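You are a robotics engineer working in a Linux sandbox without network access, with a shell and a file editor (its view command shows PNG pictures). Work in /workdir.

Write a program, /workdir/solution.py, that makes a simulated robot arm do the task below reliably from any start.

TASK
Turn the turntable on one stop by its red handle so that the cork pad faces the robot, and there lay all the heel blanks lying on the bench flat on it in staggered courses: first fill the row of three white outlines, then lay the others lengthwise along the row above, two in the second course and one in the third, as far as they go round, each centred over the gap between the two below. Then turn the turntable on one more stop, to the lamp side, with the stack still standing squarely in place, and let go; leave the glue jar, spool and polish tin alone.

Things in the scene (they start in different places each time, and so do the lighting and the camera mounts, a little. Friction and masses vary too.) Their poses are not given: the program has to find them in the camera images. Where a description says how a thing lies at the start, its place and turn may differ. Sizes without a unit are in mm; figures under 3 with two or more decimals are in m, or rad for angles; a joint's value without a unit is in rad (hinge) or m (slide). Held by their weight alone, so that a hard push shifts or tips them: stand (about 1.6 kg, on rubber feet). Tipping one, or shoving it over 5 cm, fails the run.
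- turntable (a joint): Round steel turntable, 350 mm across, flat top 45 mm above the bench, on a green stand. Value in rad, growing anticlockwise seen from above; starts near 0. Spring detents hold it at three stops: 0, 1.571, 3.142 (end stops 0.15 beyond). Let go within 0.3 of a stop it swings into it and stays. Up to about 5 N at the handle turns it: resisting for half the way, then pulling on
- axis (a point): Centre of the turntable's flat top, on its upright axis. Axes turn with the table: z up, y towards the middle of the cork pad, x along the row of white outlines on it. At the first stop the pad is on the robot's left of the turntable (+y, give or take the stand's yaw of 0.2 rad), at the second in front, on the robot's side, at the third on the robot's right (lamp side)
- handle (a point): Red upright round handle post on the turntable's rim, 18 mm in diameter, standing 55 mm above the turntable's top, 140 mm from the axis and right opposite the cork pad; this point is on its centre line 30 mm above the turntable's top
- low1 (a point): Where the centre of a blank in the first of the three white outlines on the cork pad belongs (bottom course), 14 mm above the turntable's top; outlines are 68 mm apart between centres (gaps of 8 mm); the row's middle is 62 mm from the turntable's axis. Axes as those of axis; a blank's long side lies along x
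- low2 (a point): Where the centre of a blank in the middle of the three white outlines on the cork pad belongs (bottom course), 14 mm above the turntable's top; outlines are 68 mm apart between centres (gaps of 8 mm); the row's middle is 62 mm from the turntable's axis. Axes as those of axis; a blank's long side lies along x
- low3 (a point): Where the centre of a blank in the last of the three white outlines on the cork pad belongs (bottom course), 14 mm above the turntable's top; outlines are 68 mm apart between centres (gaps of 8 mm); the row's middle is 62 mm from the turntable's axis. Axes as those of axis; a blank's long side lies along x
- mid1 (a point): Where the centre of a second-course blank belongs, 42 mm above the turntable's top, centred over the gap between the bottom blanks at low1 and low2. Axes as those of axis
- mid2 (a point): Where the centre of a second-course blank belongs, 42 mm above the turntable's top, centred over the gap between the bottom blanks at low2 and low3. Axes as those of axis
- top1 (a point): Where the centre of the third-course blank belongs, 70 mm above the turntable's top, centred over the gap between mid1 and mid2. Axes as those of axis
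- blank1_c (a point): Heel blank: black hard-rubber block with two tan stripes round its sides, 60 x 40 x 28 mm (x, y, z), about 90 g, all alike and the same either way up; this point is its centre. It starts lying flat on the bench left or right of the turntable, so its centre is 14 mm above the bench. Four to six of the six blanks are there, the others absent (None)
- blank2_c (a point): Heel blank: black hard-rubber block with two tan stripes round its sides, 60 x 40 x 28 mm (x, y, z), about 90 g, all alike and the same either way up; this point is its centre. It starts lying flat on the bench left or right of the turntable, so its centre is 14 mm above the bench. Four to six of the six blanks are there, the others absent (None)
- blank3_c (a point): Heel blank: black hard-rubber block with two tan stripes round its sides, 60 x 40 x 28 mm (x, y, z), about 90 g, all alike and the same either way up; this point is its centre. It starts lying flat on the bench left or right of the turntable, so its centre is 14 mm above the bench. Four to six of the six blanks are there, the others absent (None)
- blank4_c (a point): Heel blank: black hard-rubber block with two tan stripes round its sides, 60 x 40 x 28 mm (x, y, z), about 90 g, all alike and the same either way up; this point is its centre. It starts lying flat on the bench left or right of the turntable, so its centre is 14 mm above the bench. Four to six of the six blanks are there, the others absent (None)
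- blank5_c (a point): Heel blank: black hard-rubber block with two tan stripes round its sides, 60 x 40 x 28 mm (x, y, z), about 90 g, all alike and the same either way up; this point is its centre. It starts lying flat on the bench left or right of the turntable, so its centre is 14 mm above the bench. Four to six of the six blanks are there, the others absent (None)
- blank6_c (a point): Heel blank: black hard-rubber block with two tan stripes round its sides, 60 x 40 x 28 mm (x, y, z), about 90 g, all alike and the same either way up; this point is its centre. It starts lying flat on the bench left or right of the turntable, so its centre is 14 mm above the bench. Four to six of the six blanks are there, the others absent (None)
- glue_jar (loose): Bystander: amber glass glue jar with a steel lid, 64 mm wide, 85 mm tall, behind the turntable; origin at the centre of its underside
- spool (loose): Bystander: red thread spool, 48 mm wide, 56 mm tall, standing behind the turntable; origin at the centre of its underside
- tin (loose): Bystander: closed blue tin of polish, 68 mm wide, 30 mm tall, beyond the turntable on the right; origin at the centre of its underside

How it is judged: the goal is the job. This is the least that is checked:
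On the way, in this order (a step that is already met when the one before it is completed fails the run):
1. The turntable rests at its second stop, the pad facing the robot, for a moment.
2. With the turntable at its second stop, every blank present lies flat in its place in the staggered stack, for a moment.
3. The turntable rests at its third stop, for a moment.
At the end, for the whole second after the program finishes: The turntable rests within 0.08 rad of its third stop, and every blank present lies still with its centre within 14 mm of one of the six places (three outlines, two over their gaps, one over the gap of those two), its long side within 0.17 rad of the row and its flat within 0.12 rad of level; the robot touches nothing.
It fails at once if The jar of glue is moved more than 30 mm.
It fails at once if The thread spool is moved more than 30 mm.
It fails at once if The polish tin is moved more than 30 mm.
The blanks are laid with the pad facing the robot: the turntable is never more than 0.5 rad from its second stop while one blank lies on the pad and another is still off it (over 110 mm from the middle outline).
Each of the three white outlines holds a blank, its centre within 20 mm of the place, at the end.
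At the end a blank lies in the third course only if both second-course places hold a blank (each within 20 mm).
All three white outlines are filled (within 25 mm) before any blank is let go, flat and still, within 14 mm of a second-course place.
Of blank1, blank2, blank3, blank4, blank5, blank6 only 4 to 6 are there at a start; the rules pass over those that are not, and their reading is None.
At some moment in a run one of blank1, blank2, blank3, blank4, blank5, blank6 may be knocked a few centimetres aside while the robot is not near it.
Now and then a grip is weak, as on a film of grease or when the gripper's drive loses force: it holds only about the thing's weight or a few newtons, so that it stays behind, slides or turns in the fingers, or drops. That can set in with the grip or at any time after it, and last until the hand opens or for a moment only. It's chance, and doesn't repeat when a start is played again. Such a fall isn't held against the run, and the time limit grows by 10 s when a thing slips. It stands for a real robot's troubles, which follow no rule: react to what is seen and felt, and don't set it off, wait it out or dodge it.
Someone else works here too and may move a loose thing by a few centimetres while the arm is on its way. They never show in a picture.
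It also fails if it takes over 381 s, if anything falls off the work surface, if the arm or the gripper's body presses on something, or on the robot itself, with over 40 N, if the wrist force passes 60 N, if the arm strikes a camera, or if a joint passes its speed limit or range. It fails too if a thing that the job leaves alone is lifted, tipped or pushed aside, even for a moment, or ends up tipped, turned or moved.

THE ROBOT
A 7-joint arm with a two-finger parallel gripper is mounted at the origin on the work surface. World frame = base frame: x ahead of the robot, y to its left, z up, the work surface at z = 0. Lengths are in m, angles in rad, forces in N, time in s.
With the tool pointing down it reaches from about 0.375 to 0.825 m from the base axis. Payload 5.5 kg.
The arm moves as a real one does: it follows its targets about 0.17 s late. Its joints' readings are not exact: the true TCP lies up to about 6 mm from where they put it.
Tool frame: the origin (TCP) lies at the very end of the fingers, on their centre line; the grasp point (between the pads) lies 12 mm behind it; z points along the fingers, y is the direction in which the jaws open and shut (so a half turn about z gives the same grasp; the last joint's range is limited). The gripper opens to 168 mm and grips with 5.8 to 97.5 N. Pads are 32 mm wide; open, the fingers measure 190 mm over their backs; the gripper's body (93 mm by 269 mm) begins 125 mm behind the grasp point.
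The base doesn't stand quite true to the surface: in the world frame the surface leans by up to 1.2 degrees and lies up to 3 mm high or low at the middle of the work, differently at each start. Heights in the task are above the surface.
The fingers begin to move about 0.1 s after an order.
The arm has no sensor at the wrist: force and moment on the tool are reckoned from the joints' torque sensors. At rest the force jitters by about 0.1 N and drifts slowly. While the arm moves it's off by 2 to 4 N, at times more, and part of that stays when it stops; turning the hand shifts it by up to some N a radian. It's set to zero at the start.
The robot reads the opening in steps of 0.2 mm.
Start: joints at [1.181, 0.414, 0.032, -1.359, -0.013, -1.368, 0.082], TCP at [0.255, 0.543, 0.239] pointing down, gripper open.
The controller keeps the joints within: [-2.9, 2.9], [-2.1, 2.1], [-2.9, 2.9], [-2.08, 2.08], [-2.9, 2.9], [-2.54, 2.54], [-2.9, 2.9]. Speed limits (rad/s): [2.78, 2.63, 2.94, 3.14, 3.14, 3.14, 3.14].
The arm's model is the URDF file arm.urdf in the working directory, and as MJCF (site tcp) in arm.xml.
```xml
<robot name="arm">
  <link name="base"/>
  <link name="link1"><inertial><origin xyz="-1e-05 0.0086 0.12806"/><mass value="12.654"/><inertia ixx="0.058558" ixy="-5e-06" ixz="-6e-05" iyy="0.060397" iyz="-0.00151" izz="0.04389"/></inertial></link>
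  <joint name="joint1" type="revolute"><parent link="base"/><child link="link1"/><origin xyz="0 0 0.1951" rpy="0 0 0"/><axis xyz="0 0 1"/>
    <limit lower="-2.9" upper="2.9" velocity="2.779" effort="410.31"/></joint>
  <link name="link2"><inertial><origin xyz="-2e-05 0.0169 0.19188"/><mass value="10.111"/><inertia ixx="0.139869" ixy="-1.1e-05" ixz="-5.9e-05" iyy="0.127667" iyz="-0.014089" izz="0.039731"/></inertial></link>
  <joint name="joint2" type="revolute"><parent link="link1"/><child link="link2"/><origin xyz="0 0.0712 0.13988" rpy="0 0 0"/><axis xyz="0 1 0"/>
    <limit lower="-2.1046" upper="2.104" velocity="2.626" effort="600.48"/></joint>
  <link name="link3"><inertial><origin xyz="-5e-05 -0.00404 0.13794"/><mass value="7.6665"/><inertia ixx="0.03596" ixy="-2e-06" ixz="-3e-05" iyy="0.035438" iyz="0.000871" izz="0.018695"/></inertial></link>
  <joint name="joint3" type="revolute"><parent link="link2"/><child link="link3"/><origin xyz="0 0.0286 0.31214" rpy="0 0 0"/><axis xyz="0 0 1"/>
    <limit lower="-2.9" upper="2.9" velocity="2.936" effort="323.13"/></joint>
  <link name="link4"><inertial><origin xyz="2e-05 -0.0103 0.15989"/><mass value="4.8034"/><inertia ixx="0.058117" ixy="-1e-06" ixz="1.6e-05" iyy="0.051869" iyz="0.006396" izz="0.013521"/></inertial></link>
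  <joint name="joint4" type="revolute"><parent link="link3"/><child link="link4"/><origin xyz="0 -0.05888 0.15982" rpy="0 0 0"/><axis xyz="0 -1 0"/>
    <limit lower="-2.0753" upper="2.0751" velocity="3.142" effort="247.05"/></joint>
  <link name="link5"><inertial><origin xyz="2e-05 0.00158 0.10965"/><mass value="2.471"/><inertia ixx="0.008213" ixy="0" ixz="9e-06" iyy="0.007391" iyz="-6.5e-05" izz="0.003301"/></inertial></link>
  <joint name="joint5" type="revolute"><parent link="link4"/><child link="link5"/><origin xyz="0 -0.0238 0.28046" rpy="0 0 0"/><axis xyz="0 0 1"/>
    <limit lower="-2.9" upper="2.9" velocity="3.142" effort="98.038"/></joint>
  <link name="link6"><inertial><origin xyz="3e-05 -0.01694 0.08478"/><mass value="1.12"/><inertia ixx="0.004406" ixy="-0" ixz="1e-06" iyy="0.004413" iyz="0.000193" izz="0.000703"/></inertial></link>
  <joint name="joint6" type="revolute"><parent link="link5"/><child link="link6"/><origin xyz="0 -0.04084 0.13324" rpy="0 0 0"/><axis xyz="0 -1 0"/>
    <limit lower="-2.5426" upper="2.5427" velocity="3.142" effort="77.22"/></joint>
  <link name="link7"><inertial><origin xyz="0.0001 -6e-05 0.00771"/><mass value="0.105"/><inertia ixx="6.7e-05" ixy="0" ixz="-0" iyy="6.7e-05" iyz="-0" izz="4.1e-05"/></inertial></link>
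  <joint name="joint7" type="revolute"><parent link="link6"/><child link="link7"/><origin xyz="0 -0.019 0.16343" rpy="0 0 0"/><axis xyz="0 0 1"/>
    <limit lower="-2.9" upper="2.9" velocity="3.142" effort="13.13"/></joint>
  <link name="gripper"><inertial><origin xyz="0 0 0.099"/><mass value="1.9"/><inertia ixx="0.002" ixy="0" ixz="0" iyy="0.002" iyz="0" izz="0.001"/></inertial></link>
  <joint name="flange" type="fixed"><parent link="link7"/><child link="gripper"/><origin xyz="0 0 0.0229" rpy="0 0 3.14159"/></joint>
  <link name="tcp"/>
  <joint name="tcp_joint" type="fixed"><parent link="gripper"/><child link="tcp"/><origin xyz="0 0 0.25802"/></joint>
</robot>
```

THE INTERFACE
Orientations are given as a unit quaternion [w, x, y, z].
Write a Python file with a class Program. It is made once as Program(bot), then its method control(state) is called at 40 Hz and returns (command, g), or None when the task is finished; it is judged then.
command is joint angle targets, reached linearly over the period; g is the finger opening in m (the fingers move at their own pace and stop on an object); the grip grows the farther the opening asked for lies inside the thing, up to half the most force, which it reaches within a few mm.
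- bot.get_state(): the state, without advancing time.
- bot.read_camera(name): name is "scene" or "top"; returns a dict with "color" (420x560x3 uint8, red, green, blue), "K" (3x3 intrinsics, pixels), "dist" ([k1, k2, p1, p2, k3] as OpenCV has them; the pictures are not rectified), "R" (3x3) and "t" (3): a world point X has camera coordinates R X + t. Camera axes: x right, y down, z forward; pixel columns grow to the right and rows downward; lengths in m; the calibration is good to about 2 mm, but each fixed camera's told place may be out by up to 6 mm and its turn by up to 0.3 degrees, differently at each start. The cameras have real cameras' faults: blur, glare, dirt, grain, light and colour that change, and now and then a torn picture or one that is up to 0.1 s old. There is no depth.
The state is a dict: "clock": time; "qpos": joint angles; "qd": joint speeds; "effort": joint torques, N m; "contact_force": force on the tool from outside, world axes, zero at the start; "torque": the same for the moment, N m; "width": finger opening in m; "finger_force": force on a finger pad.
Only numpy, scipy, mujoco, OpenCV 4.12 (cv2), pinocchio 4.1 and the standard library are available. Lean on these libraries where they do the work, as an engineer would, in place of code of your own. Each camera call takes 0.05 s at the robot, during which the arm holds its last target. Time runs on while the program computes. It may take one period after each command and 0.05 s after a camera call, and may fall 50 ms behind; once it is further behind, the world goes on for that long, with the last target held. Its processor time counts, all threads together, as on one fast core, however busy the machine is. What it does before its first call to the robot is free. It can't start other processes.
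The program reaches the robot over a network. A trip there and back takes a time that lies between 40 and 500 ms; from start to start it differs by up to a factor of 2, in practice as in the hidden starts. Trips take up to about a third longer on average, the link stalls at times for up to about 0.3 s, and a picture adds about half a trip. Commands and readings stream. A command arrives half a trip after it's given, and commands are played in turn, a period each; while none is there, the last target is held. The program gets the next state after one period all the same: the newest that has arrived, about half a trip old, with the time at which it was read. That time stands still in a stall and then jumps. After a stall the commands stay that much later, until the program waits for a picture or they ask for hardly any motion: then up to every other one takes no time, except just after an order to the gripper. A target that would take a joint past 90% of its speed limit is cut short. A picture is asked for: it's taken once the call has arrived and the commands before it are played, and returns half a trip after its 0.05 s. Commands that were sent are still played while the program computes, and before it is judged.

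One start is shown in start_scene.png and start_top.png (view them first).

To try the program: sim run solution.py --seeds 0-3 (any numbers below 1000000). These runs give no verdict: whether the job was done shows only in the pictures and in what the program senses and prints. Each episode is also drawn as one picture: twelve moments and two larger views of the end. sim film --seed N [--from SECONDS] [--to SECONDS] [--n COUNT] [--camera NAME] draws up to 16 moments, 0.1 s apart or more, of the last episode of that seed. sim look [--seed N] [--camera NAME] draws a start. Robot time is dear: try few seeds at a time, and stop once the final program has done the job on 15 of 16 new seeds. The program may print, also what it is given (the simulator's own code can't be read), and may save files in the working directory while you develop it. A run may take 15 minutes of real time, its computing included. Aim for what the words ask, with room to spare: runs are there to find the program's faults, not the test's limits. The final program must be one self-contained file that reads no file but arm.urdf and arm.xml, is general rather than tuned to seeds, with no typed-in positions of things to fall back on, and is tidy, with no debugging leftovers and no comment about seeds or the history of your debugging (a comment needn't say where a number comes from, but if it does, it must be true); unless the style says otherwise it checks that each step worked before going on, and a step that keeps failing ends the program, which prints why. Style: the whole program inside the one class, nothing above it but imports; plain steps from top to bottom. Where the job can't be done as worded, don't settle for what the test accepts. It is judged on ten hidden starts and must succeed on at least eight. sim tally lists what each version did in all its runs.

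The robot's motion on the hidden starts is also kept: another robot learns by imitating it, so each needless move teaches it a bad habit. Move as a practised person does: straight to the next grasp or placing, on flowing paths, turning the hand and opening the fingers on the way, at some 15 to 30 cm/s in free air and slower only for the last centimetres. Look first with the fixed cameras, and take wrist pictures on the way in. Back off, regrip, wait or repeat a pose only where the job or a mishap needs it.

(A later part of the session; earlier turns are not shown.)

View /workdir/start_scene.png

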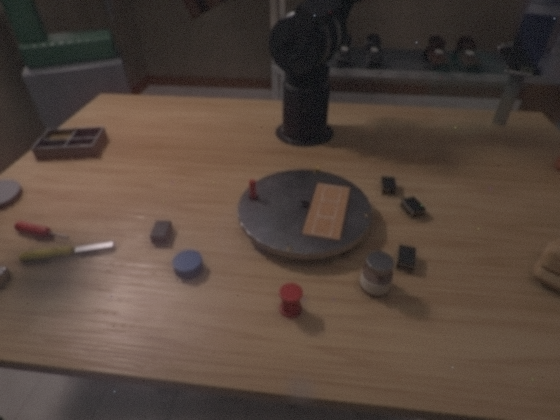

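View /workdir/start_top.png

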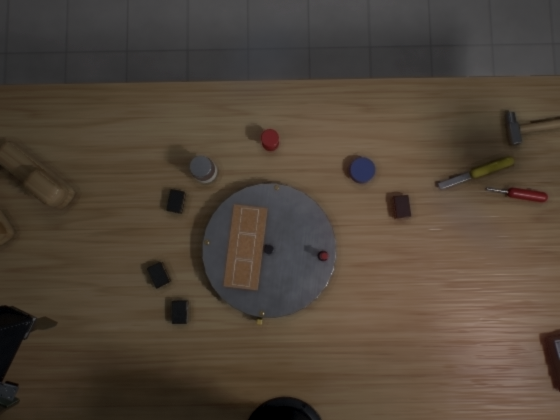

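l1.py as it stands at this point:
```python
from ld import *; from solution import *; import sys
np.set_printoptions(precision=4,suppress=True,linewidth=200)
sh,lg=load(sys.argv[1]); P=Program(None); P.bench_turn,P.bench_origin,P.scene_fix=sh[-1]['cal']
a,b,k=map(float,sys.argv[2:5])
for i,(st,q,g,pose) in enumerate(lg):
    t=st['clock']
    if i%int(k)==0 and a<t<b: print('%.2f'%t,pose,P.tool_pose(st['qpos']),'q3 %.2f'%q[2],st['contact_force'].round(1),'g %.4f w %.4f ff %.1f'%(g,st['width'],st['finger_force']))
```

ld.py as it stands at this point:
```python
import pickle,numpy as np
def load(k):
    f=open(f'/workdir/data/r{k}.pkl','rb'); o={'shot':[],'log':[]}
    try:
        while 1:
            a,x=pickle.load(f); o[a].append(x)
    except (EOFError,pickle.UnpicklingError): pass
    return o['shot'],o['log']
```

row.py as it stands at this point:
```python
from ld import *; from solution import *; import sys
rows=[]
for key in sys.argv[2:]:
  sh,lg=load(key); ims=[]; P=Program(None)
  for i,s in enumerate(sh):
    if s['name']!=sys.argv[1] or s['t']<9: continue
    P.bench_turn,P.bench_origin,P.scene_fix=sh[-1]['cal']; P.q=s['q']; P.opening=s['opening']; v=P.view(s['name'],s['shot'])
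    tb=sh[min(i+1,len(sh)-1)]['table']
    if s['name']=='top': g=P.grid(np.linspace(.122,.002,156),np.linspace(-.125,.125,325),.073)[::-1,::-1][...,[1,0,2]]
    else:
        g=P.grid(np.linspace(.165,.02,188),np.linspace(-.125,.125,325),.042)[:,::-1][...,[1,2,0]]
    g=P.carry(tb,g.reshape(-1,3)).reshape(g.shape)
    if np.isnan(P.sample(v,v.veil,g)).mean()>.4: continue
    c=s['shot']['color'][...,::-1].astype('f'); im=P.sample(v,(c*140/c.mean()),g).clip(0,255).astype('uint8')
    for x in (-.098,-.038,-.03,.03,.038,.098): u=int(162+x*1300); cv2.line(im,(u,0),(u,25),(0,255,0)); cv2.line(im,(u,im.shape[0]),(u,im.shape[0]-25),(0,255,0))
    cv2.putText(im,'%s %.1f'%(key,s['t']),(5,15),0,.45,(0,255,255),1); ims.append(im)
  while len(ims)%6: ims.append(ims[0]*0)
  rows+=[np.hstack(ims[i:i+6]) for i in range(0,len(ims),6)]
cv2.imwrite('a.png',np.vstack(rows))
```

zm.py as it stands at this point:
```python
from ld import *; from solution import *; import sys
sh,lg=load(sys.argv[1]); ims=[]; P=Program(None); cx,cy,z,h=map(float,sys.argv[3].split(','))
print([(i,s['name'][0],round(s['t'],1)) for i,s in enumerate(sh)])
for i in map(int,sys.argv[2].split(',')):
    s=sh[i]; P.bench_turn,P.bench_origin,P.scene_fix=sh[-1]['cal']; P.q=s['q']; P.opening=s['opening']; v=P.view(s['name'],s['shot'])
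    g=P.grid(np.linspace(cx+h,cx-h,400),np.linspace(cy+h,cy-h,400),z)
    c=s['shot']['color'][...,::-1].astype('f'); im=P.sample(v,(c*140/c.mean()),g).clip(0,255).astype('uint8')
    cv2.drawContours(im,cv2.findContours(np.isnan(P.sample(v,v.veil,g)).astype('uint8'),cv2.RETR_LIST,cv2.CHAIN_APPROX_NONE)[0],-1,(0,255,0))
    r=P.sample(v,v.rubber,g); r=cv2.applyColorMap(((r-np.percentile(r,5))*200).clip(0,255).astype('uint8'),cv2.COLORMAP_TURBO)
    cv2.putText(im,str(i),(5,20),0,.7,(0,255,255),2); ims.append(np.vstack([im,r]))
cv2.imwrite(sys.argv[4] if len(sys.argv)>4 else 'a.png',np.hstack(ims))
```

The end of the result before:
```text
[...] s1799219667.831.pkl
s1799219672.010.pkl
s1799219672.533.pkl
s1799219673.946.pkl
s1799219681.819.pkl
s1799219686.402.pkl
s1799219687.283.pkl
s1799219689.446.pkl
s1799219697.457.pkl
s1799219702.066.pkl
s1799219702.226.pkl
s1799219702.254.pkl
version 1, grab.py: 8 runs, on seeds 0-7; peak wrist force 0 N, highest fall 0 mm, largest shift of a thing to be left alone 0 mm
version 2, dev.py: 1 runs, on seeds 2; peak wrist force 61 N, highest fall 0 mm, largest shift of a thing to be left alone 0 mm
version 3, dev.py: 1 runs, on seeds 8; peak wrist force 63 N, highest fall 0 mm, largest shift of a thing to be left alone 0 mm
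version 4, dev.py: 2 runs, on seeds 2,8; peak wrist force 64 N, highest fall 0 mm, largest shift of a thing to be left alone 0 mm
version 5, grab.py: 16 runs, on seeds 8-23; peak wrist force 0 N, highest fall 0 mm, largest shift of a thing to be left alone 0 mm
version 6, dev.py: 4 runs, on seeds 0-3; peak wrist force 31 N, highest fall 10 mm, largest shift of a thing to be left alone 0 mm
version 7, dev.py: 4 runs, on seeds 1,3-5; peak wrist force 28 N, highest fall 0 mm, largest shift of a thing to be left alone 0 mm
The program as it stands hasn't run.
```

```bash
cd /workdir && sed -n 812,828p solution.py; cut -c1-200 o.txt | grep -v -E ' (table|gap|sight|cand) ' | head -150
```

View /workdir/start_top.png

```text
                    spots.append(grid[i + rows // 2, j + columns // 2])
                    shifts.append(step * (best - reach + self.peak(match[best - 1:best + 2])))
        if len(spots) < 12:
            return False
        seen, _ = self.search(self.table_score(scene), table + [np.median(shifts), 0, 0], (0.016, 0.02, 0), (7, 9, 1))
        axis = [[0, 0, self.TABLE_TOP]]
        from_top = np.vstack([spots, self.carry(table, axis)])
        from_scene = np.vstack([spots + np.outer(shifts, [1, 0, 0]), self.carry(seen, axis)])
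        top_rays, scene_rays = from_top - top.eye, from_scene @ scene.R.T + scene.t

        def plane(terms):
            turn, middle = cv2.Rodrigues(np.r_[terms[:2], 0])[0], np.r_[table[:2], 0]
            return turn, middle + [0, 0, terms[2]] - turn @ middle

        def land(eye, rays, turn, origin):
            eye, rays = (eye - origin) @ turn, rays @ turn
            return eye + rays * ((from_top[:, 2] - eye[2]) / rays[:, 2])[:, None]
seed 1: ran (47.65 s, 0.65 s of it while the program computed)
  peaks (forces smoothed over 0.04 s; joint_speed as a share of its limit): {'wrist_N': 20.57, 'joint_speed': 0.65}; upsets: ['blank4 knocked at 44.9 s']
  printed:
    file 0.5830
    0.0 learn -6.5792 4.5399
    0.0 found [ 0.3174  0.3145 -0.1127] 0.0
    0.0 found [0.492  0.2672 0.0483] 0.0
    0.0 found [ 0.6364  0.319  -0.2965] 0.0
    0.0 found [ 0.5714 -0.2606  0.0299] 0.0
    0.0 found [ 0.4456 -0.3449 -0.5524] 0.0
    0.0 5 blanks found [0.5825 0.0078 0.1646] [-1.880e-02  5.000e-04  9.998e-01]
    5.5 learn 4.0318 4.9611
    7.8 learn 4.4953 3.5246
    8.2 plan [ 0.5714 -0.2606  0.0299] 0 0.0 0 0.013 0.013
    13.9 touch 0.0 1.057 1.057
    13.9 plan [0.4923 0.2672 0.0483] 1 0.0 0 0.013 0.013
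    17.5 laid [array([-0.8, -1.1])] -0.0144
    17.5 learn 1.0388 1.4171
    17.5 learn 0.505 1.527
    19.9 touch 0.0 1.2676 1.2676
    19.9 plan [ 0.636   0.3186 -0.2829] 2 0.0 0 0.013 0.013
    23.2 cover 186.8307 0.045 [-1.2  3.8  0. ]
    23.2 laid [array([-1.1,  2.4])] -0.0096
    23.2 learn 0.7435 1.2583
    23.2 learn 2.3656 1.3064
    26.4 touch 0.0 1.4895 1.4895
    26.4 plan [ 0.4456 -0.3449 -0.5524] 3 0.0 0 0.013 0.013
    32.8 touch 0.0 1.8191 1.8191
    32.8 plan [ 0.3175  0.3147 -0.1183] 4 0.0 0 0.013 0.013
    39.8 touch 0.0024 15.8693 1.4744
    44.8 cover 215.8273 0.045 [ 0.   3.8 66. ]
    46.0 done, 5 blanks stacked and turned to the lamp side
seed 3: stopped at 55.56 s: the program stopped with an error, or used up its computing time (55.56 s, 1.65 s of it while the program computed)
  peaks (forces smoothed over 0.04 s; joint_speed as a share of its limit): {'wrist_N': 28.1, 'joint_speed': 0.65}; upsets: ['blank1 was moved 25 mm at 1.9 s', 'blank6 knocked at 41.4 s']
  printed:
    file 0.5659
    0.0 learn 3.1936 4.5595
    0.0 found [ 0.5638  0.276  -0.3665] 0.0
    0.0 found [ 0.5144 -0.2594  0.0225] 0.0
    0.0 found [0.34   0.254  0.2577] 0.0
    0.0 found [ 0.417  -0.3294 -0.1008] 0.0
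    0.0 found [ 0.552  -0.3428 -0.4736] 0.0
    0.0 5 blanks found [0.5488 0.0288 0.0237] [0.02   0.0055 0.9998]
    5.2 learn 0.0 4.9521
    5.2 doubt [0.34   0.2536 0.2697] 0.0 [0.3319 0.2592 0.3785]
    5.2 gone [0.34   0.2536 0.2697] 0.0 [0.3319 0.2617 0.3905]
    5.2 found [0.327  0.2752 0.2757] 0.0
    8.1 learn 7.8658 3.343
    8.4 plan [ 0.5638  0.2747 -0.3981] 1 0.0 0 0.013 0.013
    13.9 touch 0.0 0.863 0.863
    13.9 plan [0.3271 0.2757 0.2597] 0 0.0 0 0.013 0.013
    17.1 cover 209.1204 0.045 [0.  4.2 0. ]
    17.1 laid [array([-0.,  5.])] 0.008
    17.1 learn -0.0832 1.4778
    17.1 learn 4.0021 1.3108
    20.1 touch 0.0017 13.0528 0.282
    20.1 plan [ 0.5142 -0.2596  0.0225] 2 0.0 0 0.01 0.01
    23.3 laid [array([ 0.6, -0.2])] 0.0
    23.3 learn 0.8718 1.1891
    23.3 learn -2.3967 1.5845
    26.2 touch 0.0 0.8036 0.8036
    26.2 plan [ 0.417  -0.3294 -0.1008] 3 0.0 0 0.013 0.013
    29.8 cover 134.6611 0.045 [  0.    4.2 -24. ]
    32.6 touch 0.0 0.632 0.632
    32.6 plan [ 0.552  -0.3428 -0.4736] 4 0.0 0 0.013 0.013
    39.5 touch 0.0 0.6875 0.6875
    44.6 cover 191.4721 0.045 [ -12.2  -14.2 -468. ]
    44.6 cover 201.2555 0.073 [-11.    4.2   0. ]
    44.6 cover 157.796 0.045 [ 3.  3. 24.]
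    44.6 cover 115.7179 0.073 [-0.8  3.  24. ]
    44.6 cover 182.8191 0.045 [ -11.8  -13.  -468. ]
    44.6 cover 198.7177 0.073 [-11.    4.2   0. ]
    44.6 cover 142.1394 0.045 [3. 3. 6.]
    44.6 cover 116.5496 0.073 [ 0.  3. 24.]
    44.6 the stack has been disturbed
    44.6 cover 117.3449 0.045 [-19.8  -0.8  24. ]
    44.6 cover 100.3015 0.045 [-7.8  0.   0. ]
    44.6 cover 100.5279 0.045 [  0.   2. -24.]
    44.6 doubt [ 0.466  -0.048  -0.4303] 0.045 [ 0.4636 -0.0532 -0.2759]
    44.6 gone [ 0.466  -0.048  -0.4302] 0.045 [ 0.4635 -0.053  -0.2742]
    44.6 found [ 0.4746 -0.0458  1.4398] 0.045
    44.6 found [0.5798 0.0377 0.0484] 0.045
    47.2 the stack is out of place after the turn, turning back
    48.9 learn -0.1335 1.1146
    51.2 learn -2.0786 1.2306
    51.2 cover 186.109 0.045 [-3.  2. 24.]
    51.2 cover 170.3959 0.073 [ -3.    1.8 -36. ]
    51.2 doubt [ 0.5578 -0.0016 -1.5059] 0.045 [ 0.5522 -0.002  -1.5791]
    51.2 gone [ 5.5780e-01 -1.5000e-03 -1.5053e+00] 0.045 [ 0.5528 -0.0033 -1.5973]
      File "/workdir/dev.py", line 1088, in control
        r=super().control(st)
      File "/workdir/dev.py", line 52, in control
        return next(self.steps, None)
      File "/workdir/dev.py", line 66, in job
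        yield from self.build_stack()
      File "/workdir/dev.py", line 139, in build_stack
        plan = self.plan_move()
      File "/workdir/dev.py", line 299, in plan_move
        for grip, place in itertools.product((by_sides, by_ends), [None] + places * (blank.base <= self.TABLE_TOP)):
                                                                           ~~~~~~~^~~~~~~~~~~~~~~~~~~~~~~~~~~~~~~~
    TypeError: can't multiply sequence by non-int of type 'numpy.bool'
     0.0674 0.0209 0.0448
    54.1 cover 525.0374 0.045 [-3.  18.2  6. ]
    54.1 cover 135.6404 0.045 [  0.8   3.  -84. ]
    54.1 cover 514.8176 0.045 [-3.  18.2  6. ]
    54.1 cover 142.4376 0.045 [  0.8   3.  -84. ]
    54.1 the stack has been disturbed
    54.1 found [ 0.4733  0.1426 -0.1516] 0.045
    54.1 doubt [ 0.4733  0.1426 -0.1516] 0.045 [0.4729 0.1344 0.0108]
    54.1 gone [ 0.4734  0.1427 -0.1531] 0.045 [0.4728 0.1346 0.0093]
    54.1 found [0.4694 0.1493 0.4493] 0.045
seed 4: ran (56.83 s, 1.0 s of it while the program computed)
  peaks (forces smoothed over 0.04 s; joint_speed as a share of its limit): {'wrist_N': 19.87, 'joint_speed': 0.68}
  printed:
    file 0.5920
    0.0 learn -6.24 4.5441
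    0.0 found [ 0.4021  0.3696 -0.0767] 0.0
    0.0 found [0.5776 0.3314 0.4197] 0.0
    0.0 found [ 0.4459 -0.2774 -0.237 ] 0.0
    0.0 found [0.4374 0.277  0.0564] 0.0
    0.0 found [ 0.4046 -0.3584  0.2458] 0.0
    0.0 found [ 0.6244 -0.3028 -0.1538] 0.0
    0.0 6 blanks found [ 0.506   0.0385 -0.1573] [-0.0164  0.0013  0.9999]
    5.4 learn -0.112 4.89
    8.0 learn 9.4175 3.1746
    8.5 plan [ 0.4373  0.2776 -0.0124] 1 0.0 0 0.013 0.013
    14.4 touch 0.0016 16.8851 1.4744
    14.4 plan [0.5779 0.3314 0.4141] 0 0.0 0 0.013 0.013
    17.7 cover 436.6582 0.045 [-1.2  8.  24. ]
    17.7 laid [array([-0.6,  8.4])] 0.004
    17.7 learn -1.8525 1.5264
    17.7 learn -6.1176 1.7387
    20.9 touch 0.0 0.9269 0.9269
    20.9 plan [ 0.4459 -0.2776 -0.2426] 2 0.0 0 0.013 0.013
    24.2 laid [array([1.1, 1.1])] -0.016
    24.2 learn 1.2515 1.2159
    24.2 learn -0.875 1.5026
    27.5 touch 0.0 0.9273 0.9273
    27.6 plan [ 0.4023  0.3683 -0.0971] 4 0.0 0 0.013 0.013
    33.9 touch 0.0022 19.8258 0.946
    33.9 plan [ 0.6244 -0.3029 -0.1534] 3 0.0 0 0.013 0.013
    41.5 touch 0.0 2.4405 2.4405
    41.5 plan [ 0.4046 -0.3584  0.2378] 5 0.0 0 0.013 0.013
    48.5 touch 0.0 1.5195 1.5195
    53.8 cover 269.707 0.045 [-1.   3.8 24. ]
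    53.8 cover 207.124 0.101 [-1.4  4.2  0. ]
    53.8 cover 203.7168 0.073 [ -1.    3.8 -24. ]
    53.8 cover 171.8699 0.045 [-1.4  3.  24. ]
    55.1 cover 154.9446 0.045 [ 0.4  3.8 24. ]
    55.1 cover 118.2414 0.073 [ 0.8  2.2 24. ]
```

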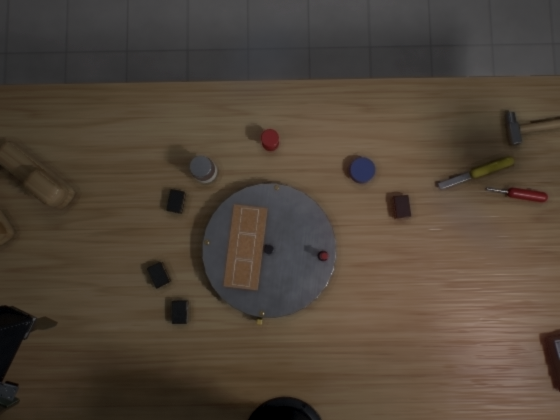

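```bash
cd /workdir && python l1.py 0.5920 4.2 9 4; python -c "
from ld import *
sh,lg=load('0.5920'); print([(s['name'][0],round(s['t'],2)) for s in sh])"
```

```text
4.28 [ 0.4826 -0.1008  0.1248 -1.7084] [ 0.4562 -0.0399  0.1396 -1.4317] q3 0.00 [ 6.7  3.4 -0.3] g 0.0600 w 0.0601 ff 0.0
4.37 [ 0.484  -0.1047  0.1153 -1.7255] [ 0.4586 -0.0426  0.1387 -1.4516] q3 0.00 [ 5.7  7.1 -0. ] g 0.0600 w 0.0601 ff 0.0
4.47 [ 0.4842 -0.1053  0.1029 -1.7281] [ 0.4651 -0.0509  0.1381 -1.4998] q3 0.00 [6.1 8.5 0.9] g 0.0600 w 0.0601 ff 0.0
4.58 [ 0.4842 -0.1053  0.09   -1.7281] [ 0.4719 -0.0681  0.1354 -1.5734] q3 0.00 [6.8 7.  0.6] g 0.0600 w 0.0601 ff 0.0
4.67 [ 0.4842 -0.1053  0.0787 -1.7281] [ 0.4766 -0.0828  0.1321 -1.6355] q3 0.00 [ 7.2  6.5 -0.2] g 0.0600 w 0.0601 ff 0.0
4.78 [ 0.4842 -0.1053  0.0713 -1.7281] [ 0.4808 -0.0942  0.1277 -1.6824] q3 0.00 [7.6 5.4 1.4] g 0.0600 w 0.0601 ff 0.0
4.88 [ 0.4842 -0.1053  0.068  -1.7281] [ 0.4843 -0.1013  0.1204 -1.7104] q3 0.00 [7.8 5.5 1.1] g 0.0600 w 0.0601 ff 0.0
4.97 [ 0.4842 -0.1053  0.0671 -1.7281] [ 0.4871 -0.1043  0.1102 -1.7221] q3 0.00 [8.  5.9 1.1] g 0.0600 w 0.0601 ff 0.0
5.08 [ 0.4842 -0.1053  0.067  -1.7281] [ 0.4855 -0.1046  0.0968 -1.7256] q3 0.00 [ 7.1  6.8 -0.3] g 0.0600 w 0.0601 ff 0.0
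5.17 [ 0.4842 -0.1053  0.067  -1.7281] [ 0.4841 -0.1045  0.0843 -1.7264] q3 0.00 [ 6.9  7.3 -0.9] g 0.0190 w 0.0601 ff 0.0
5.27 [ 0.4842 -0.1053  0.067  -1.7281] [ 0.4837 -0.1044  0.0757 -1.7267] q3 0.00 [7.5 6.  0.2] g 0.0190 w 0.0601 ff 0.0
5.38 [ 0.4842 -0.1053  0.067  -1.7281] [ 0.4837 -0.1047  0.0699 -1.7272] q3 0.00 [ 7.2  6.6 -0. ] g 0.0190 w 0.0601 ff 0.0
5.97 [ 0.4844 -0.1053  0.067  -1.7264] [ 0.4843 -0.1053  0.0672 -1.728 ] q3 0.00 [7.3 6.7 0.7] g 0.0190 w 0.0191 ff 0.0
6.08 [ 0.4875 -0.1057  0.067  -1.7042] [ 0.4842 -0.1053  0.067  -1.728 ] q3 0.00 [7.4 6.7 0.5] g 0.0190 w 0.0189 ff 0.0
6.17 [ 0.4965 -0.1063  0.067  -1.639 ] [ 0.4842 -0.1053  0.067  -1.728 ] q3 0.00 [7.4 6.8 0.5] g 0.0190 w 0.0189 ff 0.0
6.28 [ 0.5103 -0.1064  0.067  -1.5398] [ 0.4841 -0.1052  0.0669 -1.728 ] q3 0.00 [7.3 6.6 0.8] g 0.0190 w 0.0189 ff 0.0
6.38 [ 0.5252 -0.1051  0.067  -1.4327] [ 0.4842 -0.1053  0.0661 -1.7133] q3 0.00 [5.3 5.9 0.8] g 0.0190 w 0.0189 ff 0.0
6.47 [ 0.5398 -0.1022  0.067  -1.3256] [ 0.4904 -0.106   0.066  -1.6698] q3 0.00 [ 3.1  7.1 -2. ] g 0.0190 w 0.0191 ff 1.3
6.58 [ 0.5541 -0.0978  0.067  -1.2184] [ 0.5019 -0.1075  0.0662 -1.5889] q3 0.00 [1.4 9.9 1.5] g 0.0190 w 0.0191 ff 1.9
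6.68 [ 0.5678 -0.0919  0.067  -1.1112] [ 0.5153 -0.1082  0.066  -1.4953] q3 0.00 [2.1 7.  3.6] g 0.0190 w 0.0191 ff 2.3
6.77 [ 0.5808 -0.0846  0.067  -1.0041] [ 0.5272 -0.1072  0.0657 -1.4103] q3 0.00 [2.  5.5 4.8] g 0.0190 w 0.0191 ff 2.6
6.88 [ 0.593  -0.0759  0.067  -0.8969] [ 0.544  -0.1036  0.0655 -1.2871] q3 0.00 [1.6 3.7 4.6] g 0.0190 w 0.0191 ff 2.8
6.98 [ 0.6041 -0.0659  0.067  -0.7898] [ 0.5582 -0.099   0.0655 -1.1802] q3 0.00 [1.7 2.2 3.8] g 0.0190 w 0.0191 ff 2.6
7.08 [ 0.6141 -0.0549  0.067  -0.6826] [ 0.572  -0.0928  0.0655 -1.0731] q3 0.00 [1.9 2.2 4.2] g 0.0190 w 0.0191 ff 2.2
7.18 [ 0.6229 -0.0428  0.067  -0.5754] [ 0.5851 -0.0851  0.0655 -0.9659] q3 0.00 [4.5 3.1 2.2] g 0.0190 w 0.0191 ff 1.6
7.28 [ 0.6303 -0.0298  0.067  -0.4683] [ 0.5962 -0.0769  0.0655 -0.8675] q3 0.00 [4.6 4.1 1.4] g 0.0190 w 0.0191 ff 0.9
7.38 [ 0.6363 -0.0162  0.067  -0.3611] [ 0.6072 -0.0667  0.0654 -0.7601] q3 0.00 [4.7 6.7 0.4] g 0.0190 w 0.0189 ff 0.3
7.47 [ 0.6407 -0.0027  0.067  -0.2597] [ 0.6169 -0.0553  0.0653 -0.6525] q3 0.00 [ 3.5  5.5 -1. ] g 0.0190 w 0.0189 ff 0.0
7.58 [ 0.6432  0.007   0.067  -0.1882] [ 0.6263 -0.042   0.0653 -0.5362] q3 0.00 [ 3.4  6.6 -1.3] g 0.0190 w 0.0189 ff 0.4
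7.68 [ 0.6441  0.0107  0.067  -0.1605] [ 0.6333 -0.029   0.0654 -0.4289] q3 0.00 [ 3.2  5.7 -1.3] g 0.0190 w 0.0189 ff 0.5
7.78 [ 0.6441  0.0112  0.067  -0.1573] [ 0.6387 -0.0157  0.0653 -0.3263] q3 0.00 [ 4.6  7.1 -1.6] g 0.0190 w 0.0189 ff 0.5
7.88 [ 0.6441  0.0112  0.067  -0.1573] [ 0.6421 -0.0049  0.0652 -0.2491] q3 0.00 [ 5.1  8.1 -0.8] g 0.0190 w 0.0189 ff 0.6
7.98 [ 0.6441  0.0112  0.067  -0.1573] [ 0.6442  0.0031  0.0652 -0.1933] q3 0.00 [ 4.3  8.7 -0.3] g 0.0190 w 0.0189 ff 0.7
8.39 [ 0.6441  0.0112  0.067  -0.1573] [ 0.6441  0.0099  0.0666 -0.1591] q3 0.00 [ 3.   7.6 -0.9] g 0.0450 w 0.0189 ff 0.1
8.48 [ 0.6441  0.0112  0.0673 -0.1573] [ 0.6441  0.0104  0.0667 -0.1582] q3 0.00 [ 2.8  7.4 -0.9] g 0.0450 w 0.0189 ff 0.1
8.58 [ 0.6441  0.0112  0.0714 -0.1573] [ 0.6441  0.0108  0.0667 -0.1577] q3 0.00 [ 2.9  7.2 -0.8] g 0.0450 w 0.0193 ff 0.0
8.68 [ 0.6441  0.0112  0.0835 -0.1573] [ 0.6441  0.011   0.0668 -0.1573] q3 0.00 [ 2.9  7.  -0.7] g 0.0450 w 0.0342 ff 0.0
8.79 [ 0.6439  0.0115  0.1017 -0.1572] [ 0.6439  0.011   0.0669 -0.1572] q3 0.00 [ 2.9  6.7 -1. ] g 0.0450 w 0.0439 ff 0.0
8.88 [ 0.6406  0.0157  0.1179 -0.1549] [ 0.643   0.0111  0.0678 -0.1573] q3 0.00 [ 3.1  6.7 -1.6] g 0.0450 w 0.0448 ff 0.0
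8.97 [ 0.6305  0.0285  0.1262 -0.1479] [ 0.6419  0.0111  0.073  -0.1573] q3 0.00 [ 2.3  5.9 -2.8] g 0.0660 w 0.0450 ff 0.0
[('t', 0.23), ('s', 0.53), ('t', 1.4), ('t', 5.9), ('t', 8.32), ('s', 10.82), ('t', 12.21), ('t', 14.72), ('s', 16.65), ('t', 18.03), ('t', 21.18), ('s', 23.18), ('t', 24.53), ('t', 27.85), ('s', 30.04), ('t', 31.42), ('t', 34.2), ('s', 36.81), ('t', 38.31), ('t', 41.78), ('s', 44.2), ('t', 45.58), ('t', 48.85), ('t', 51.67), ('t', 54.07), ('t', 55.37)]
```

```bash
cd /workdir && cut -c1-200 o.txt | grep -E 'seed| (table|learn|laid) ' | awk '/^seed/ || $1<19' ; python row.py top 0.5920 >/dev/null; python zm.py 0.5920 3,4,6,7 0.51,0.04,0.045,0.22
```

View /workdir/a.png

```text
seed 1: ran (47.65 s, 0.65 s of it while the program computed)
    0.0 learn -6.5792 4.5399
    0.0 table [0.    0.128 0.   ]
    5.5 table [  0.192    0.192  -28.9511]
    5.5 learn 4.0318 4.9611
    7.8 table [  0.       0.448  -32.3911]
    7.8 learn 4.4953 3.5246
    11.5 table [0.   0.   0.64]
    17.5 table [ 0.     0.192 -0.56 ]
    17.5 laid [array([-0.8, -1.1])] -0.0144
    17.5 learn 1.0388 1.4171
    17.5 learn 0.505 1.527
seed 3: stopped at 55.56 s: the program stopped with an error, or used up its computing time (55.56 s, 1.65 s of it while the program computed)
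    0.0 learn 3.1936 4.5595
    0.0 table [0. 0. 0.]
    5.2 table [0. 0. 0.]
    5.2 learn 0.0 4.9521
    5.2 table [0.32   0.128  7.5022]
    5.2 table [ 0.32   0.128 -0.08 ]
    8.1 table [  0.32   0.48 -56.56]
    8.1 learn 7.8658 3.343
    11.6 table [-0.448   0.352  -4.5022]
    17.1 table [-0.448  0.32  -1.8  ]
    17.1 laid [array([-0.,  5.])] 0.008
    17.1 learn -0.0832 1.4778
    17.1 learn 4.0021 1.3108
seed 4: ran (56.83 s, 1.0 s of it while the program computed)
    0.0 learn -6.24 4.5441
    0.0 table [0. 0. 0.]
    5.4 table [0.  0.  0.8]
    5.4 learn -0.112 4.89
    8.0 table [  0.32     0.256  -67.5644]
    8.0 learn 9.4175 3.1746
    11.9 table [  0.128    0.256  -26.0089]
    17.7 table [ 0.      0.128  -4.8622]
    17.7 laid [array([-0.6,  8.4])] 0.004
    17.7 learn -1.8525 1.5264
    17.7 learn -6.1176 1.7387
seed 5: ran (43.73 s, 0.78 s of it while the program computed)
    0.0 learn -3.2448 4.5203
    0.0 table [0. 0. 0.]
    5.8 table [0. 0. 0.]
    5.8 learn -0.0 4.917
    8.2 table [  0.128    0.192  -65.3244]
    8.2 learn 9.1185 3.137
    12.0 table [ 0.128  0.32  -1.76 ]
    18.5 table [0.   0.48 1.76]
    18.5 laid [array([0.6, 0.4])] 0.0188
    18.5 learn 0.5675 1.4392
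    18.5 learn -1.6662 1.3078
seed 1 drawn, picture: /workdir/pics/film_36_1.png
seed 3 drawn, picture: /workdir/pics/film_36_3.png
seed 4 drawn, picture: /workdir/pics/film_36_4.png
seed 5 drawn, picture: /workdir/pics/film_36_5.png
[(0, 't', 0.2), (1, 's', 0.5), (2, 't', 1.4), (3, 't', 5.9), (4, 't', 8.3), (5, 's', 10.8), (6, 't', 12.2), (7, 't', 14.7), (8, 's', 16.6), (9, 't', 18.0), (10, 't', 21.2), (11, 's', 23.2), (12, 't', 24.5), (13, 't', 27.9), (14, 's', 30.0), (15, 't', 31.4), (16, 't', 34.2), (17, 's', 36.8), (18, 't', 38.3), (19, 't', 41.8), (20, 's', 44.2), (21, 't', 45.6), (22, 't', 48.9), (23, 't', 51.7), (24, 't', 54.1), (25, 't', 55.4)]
```

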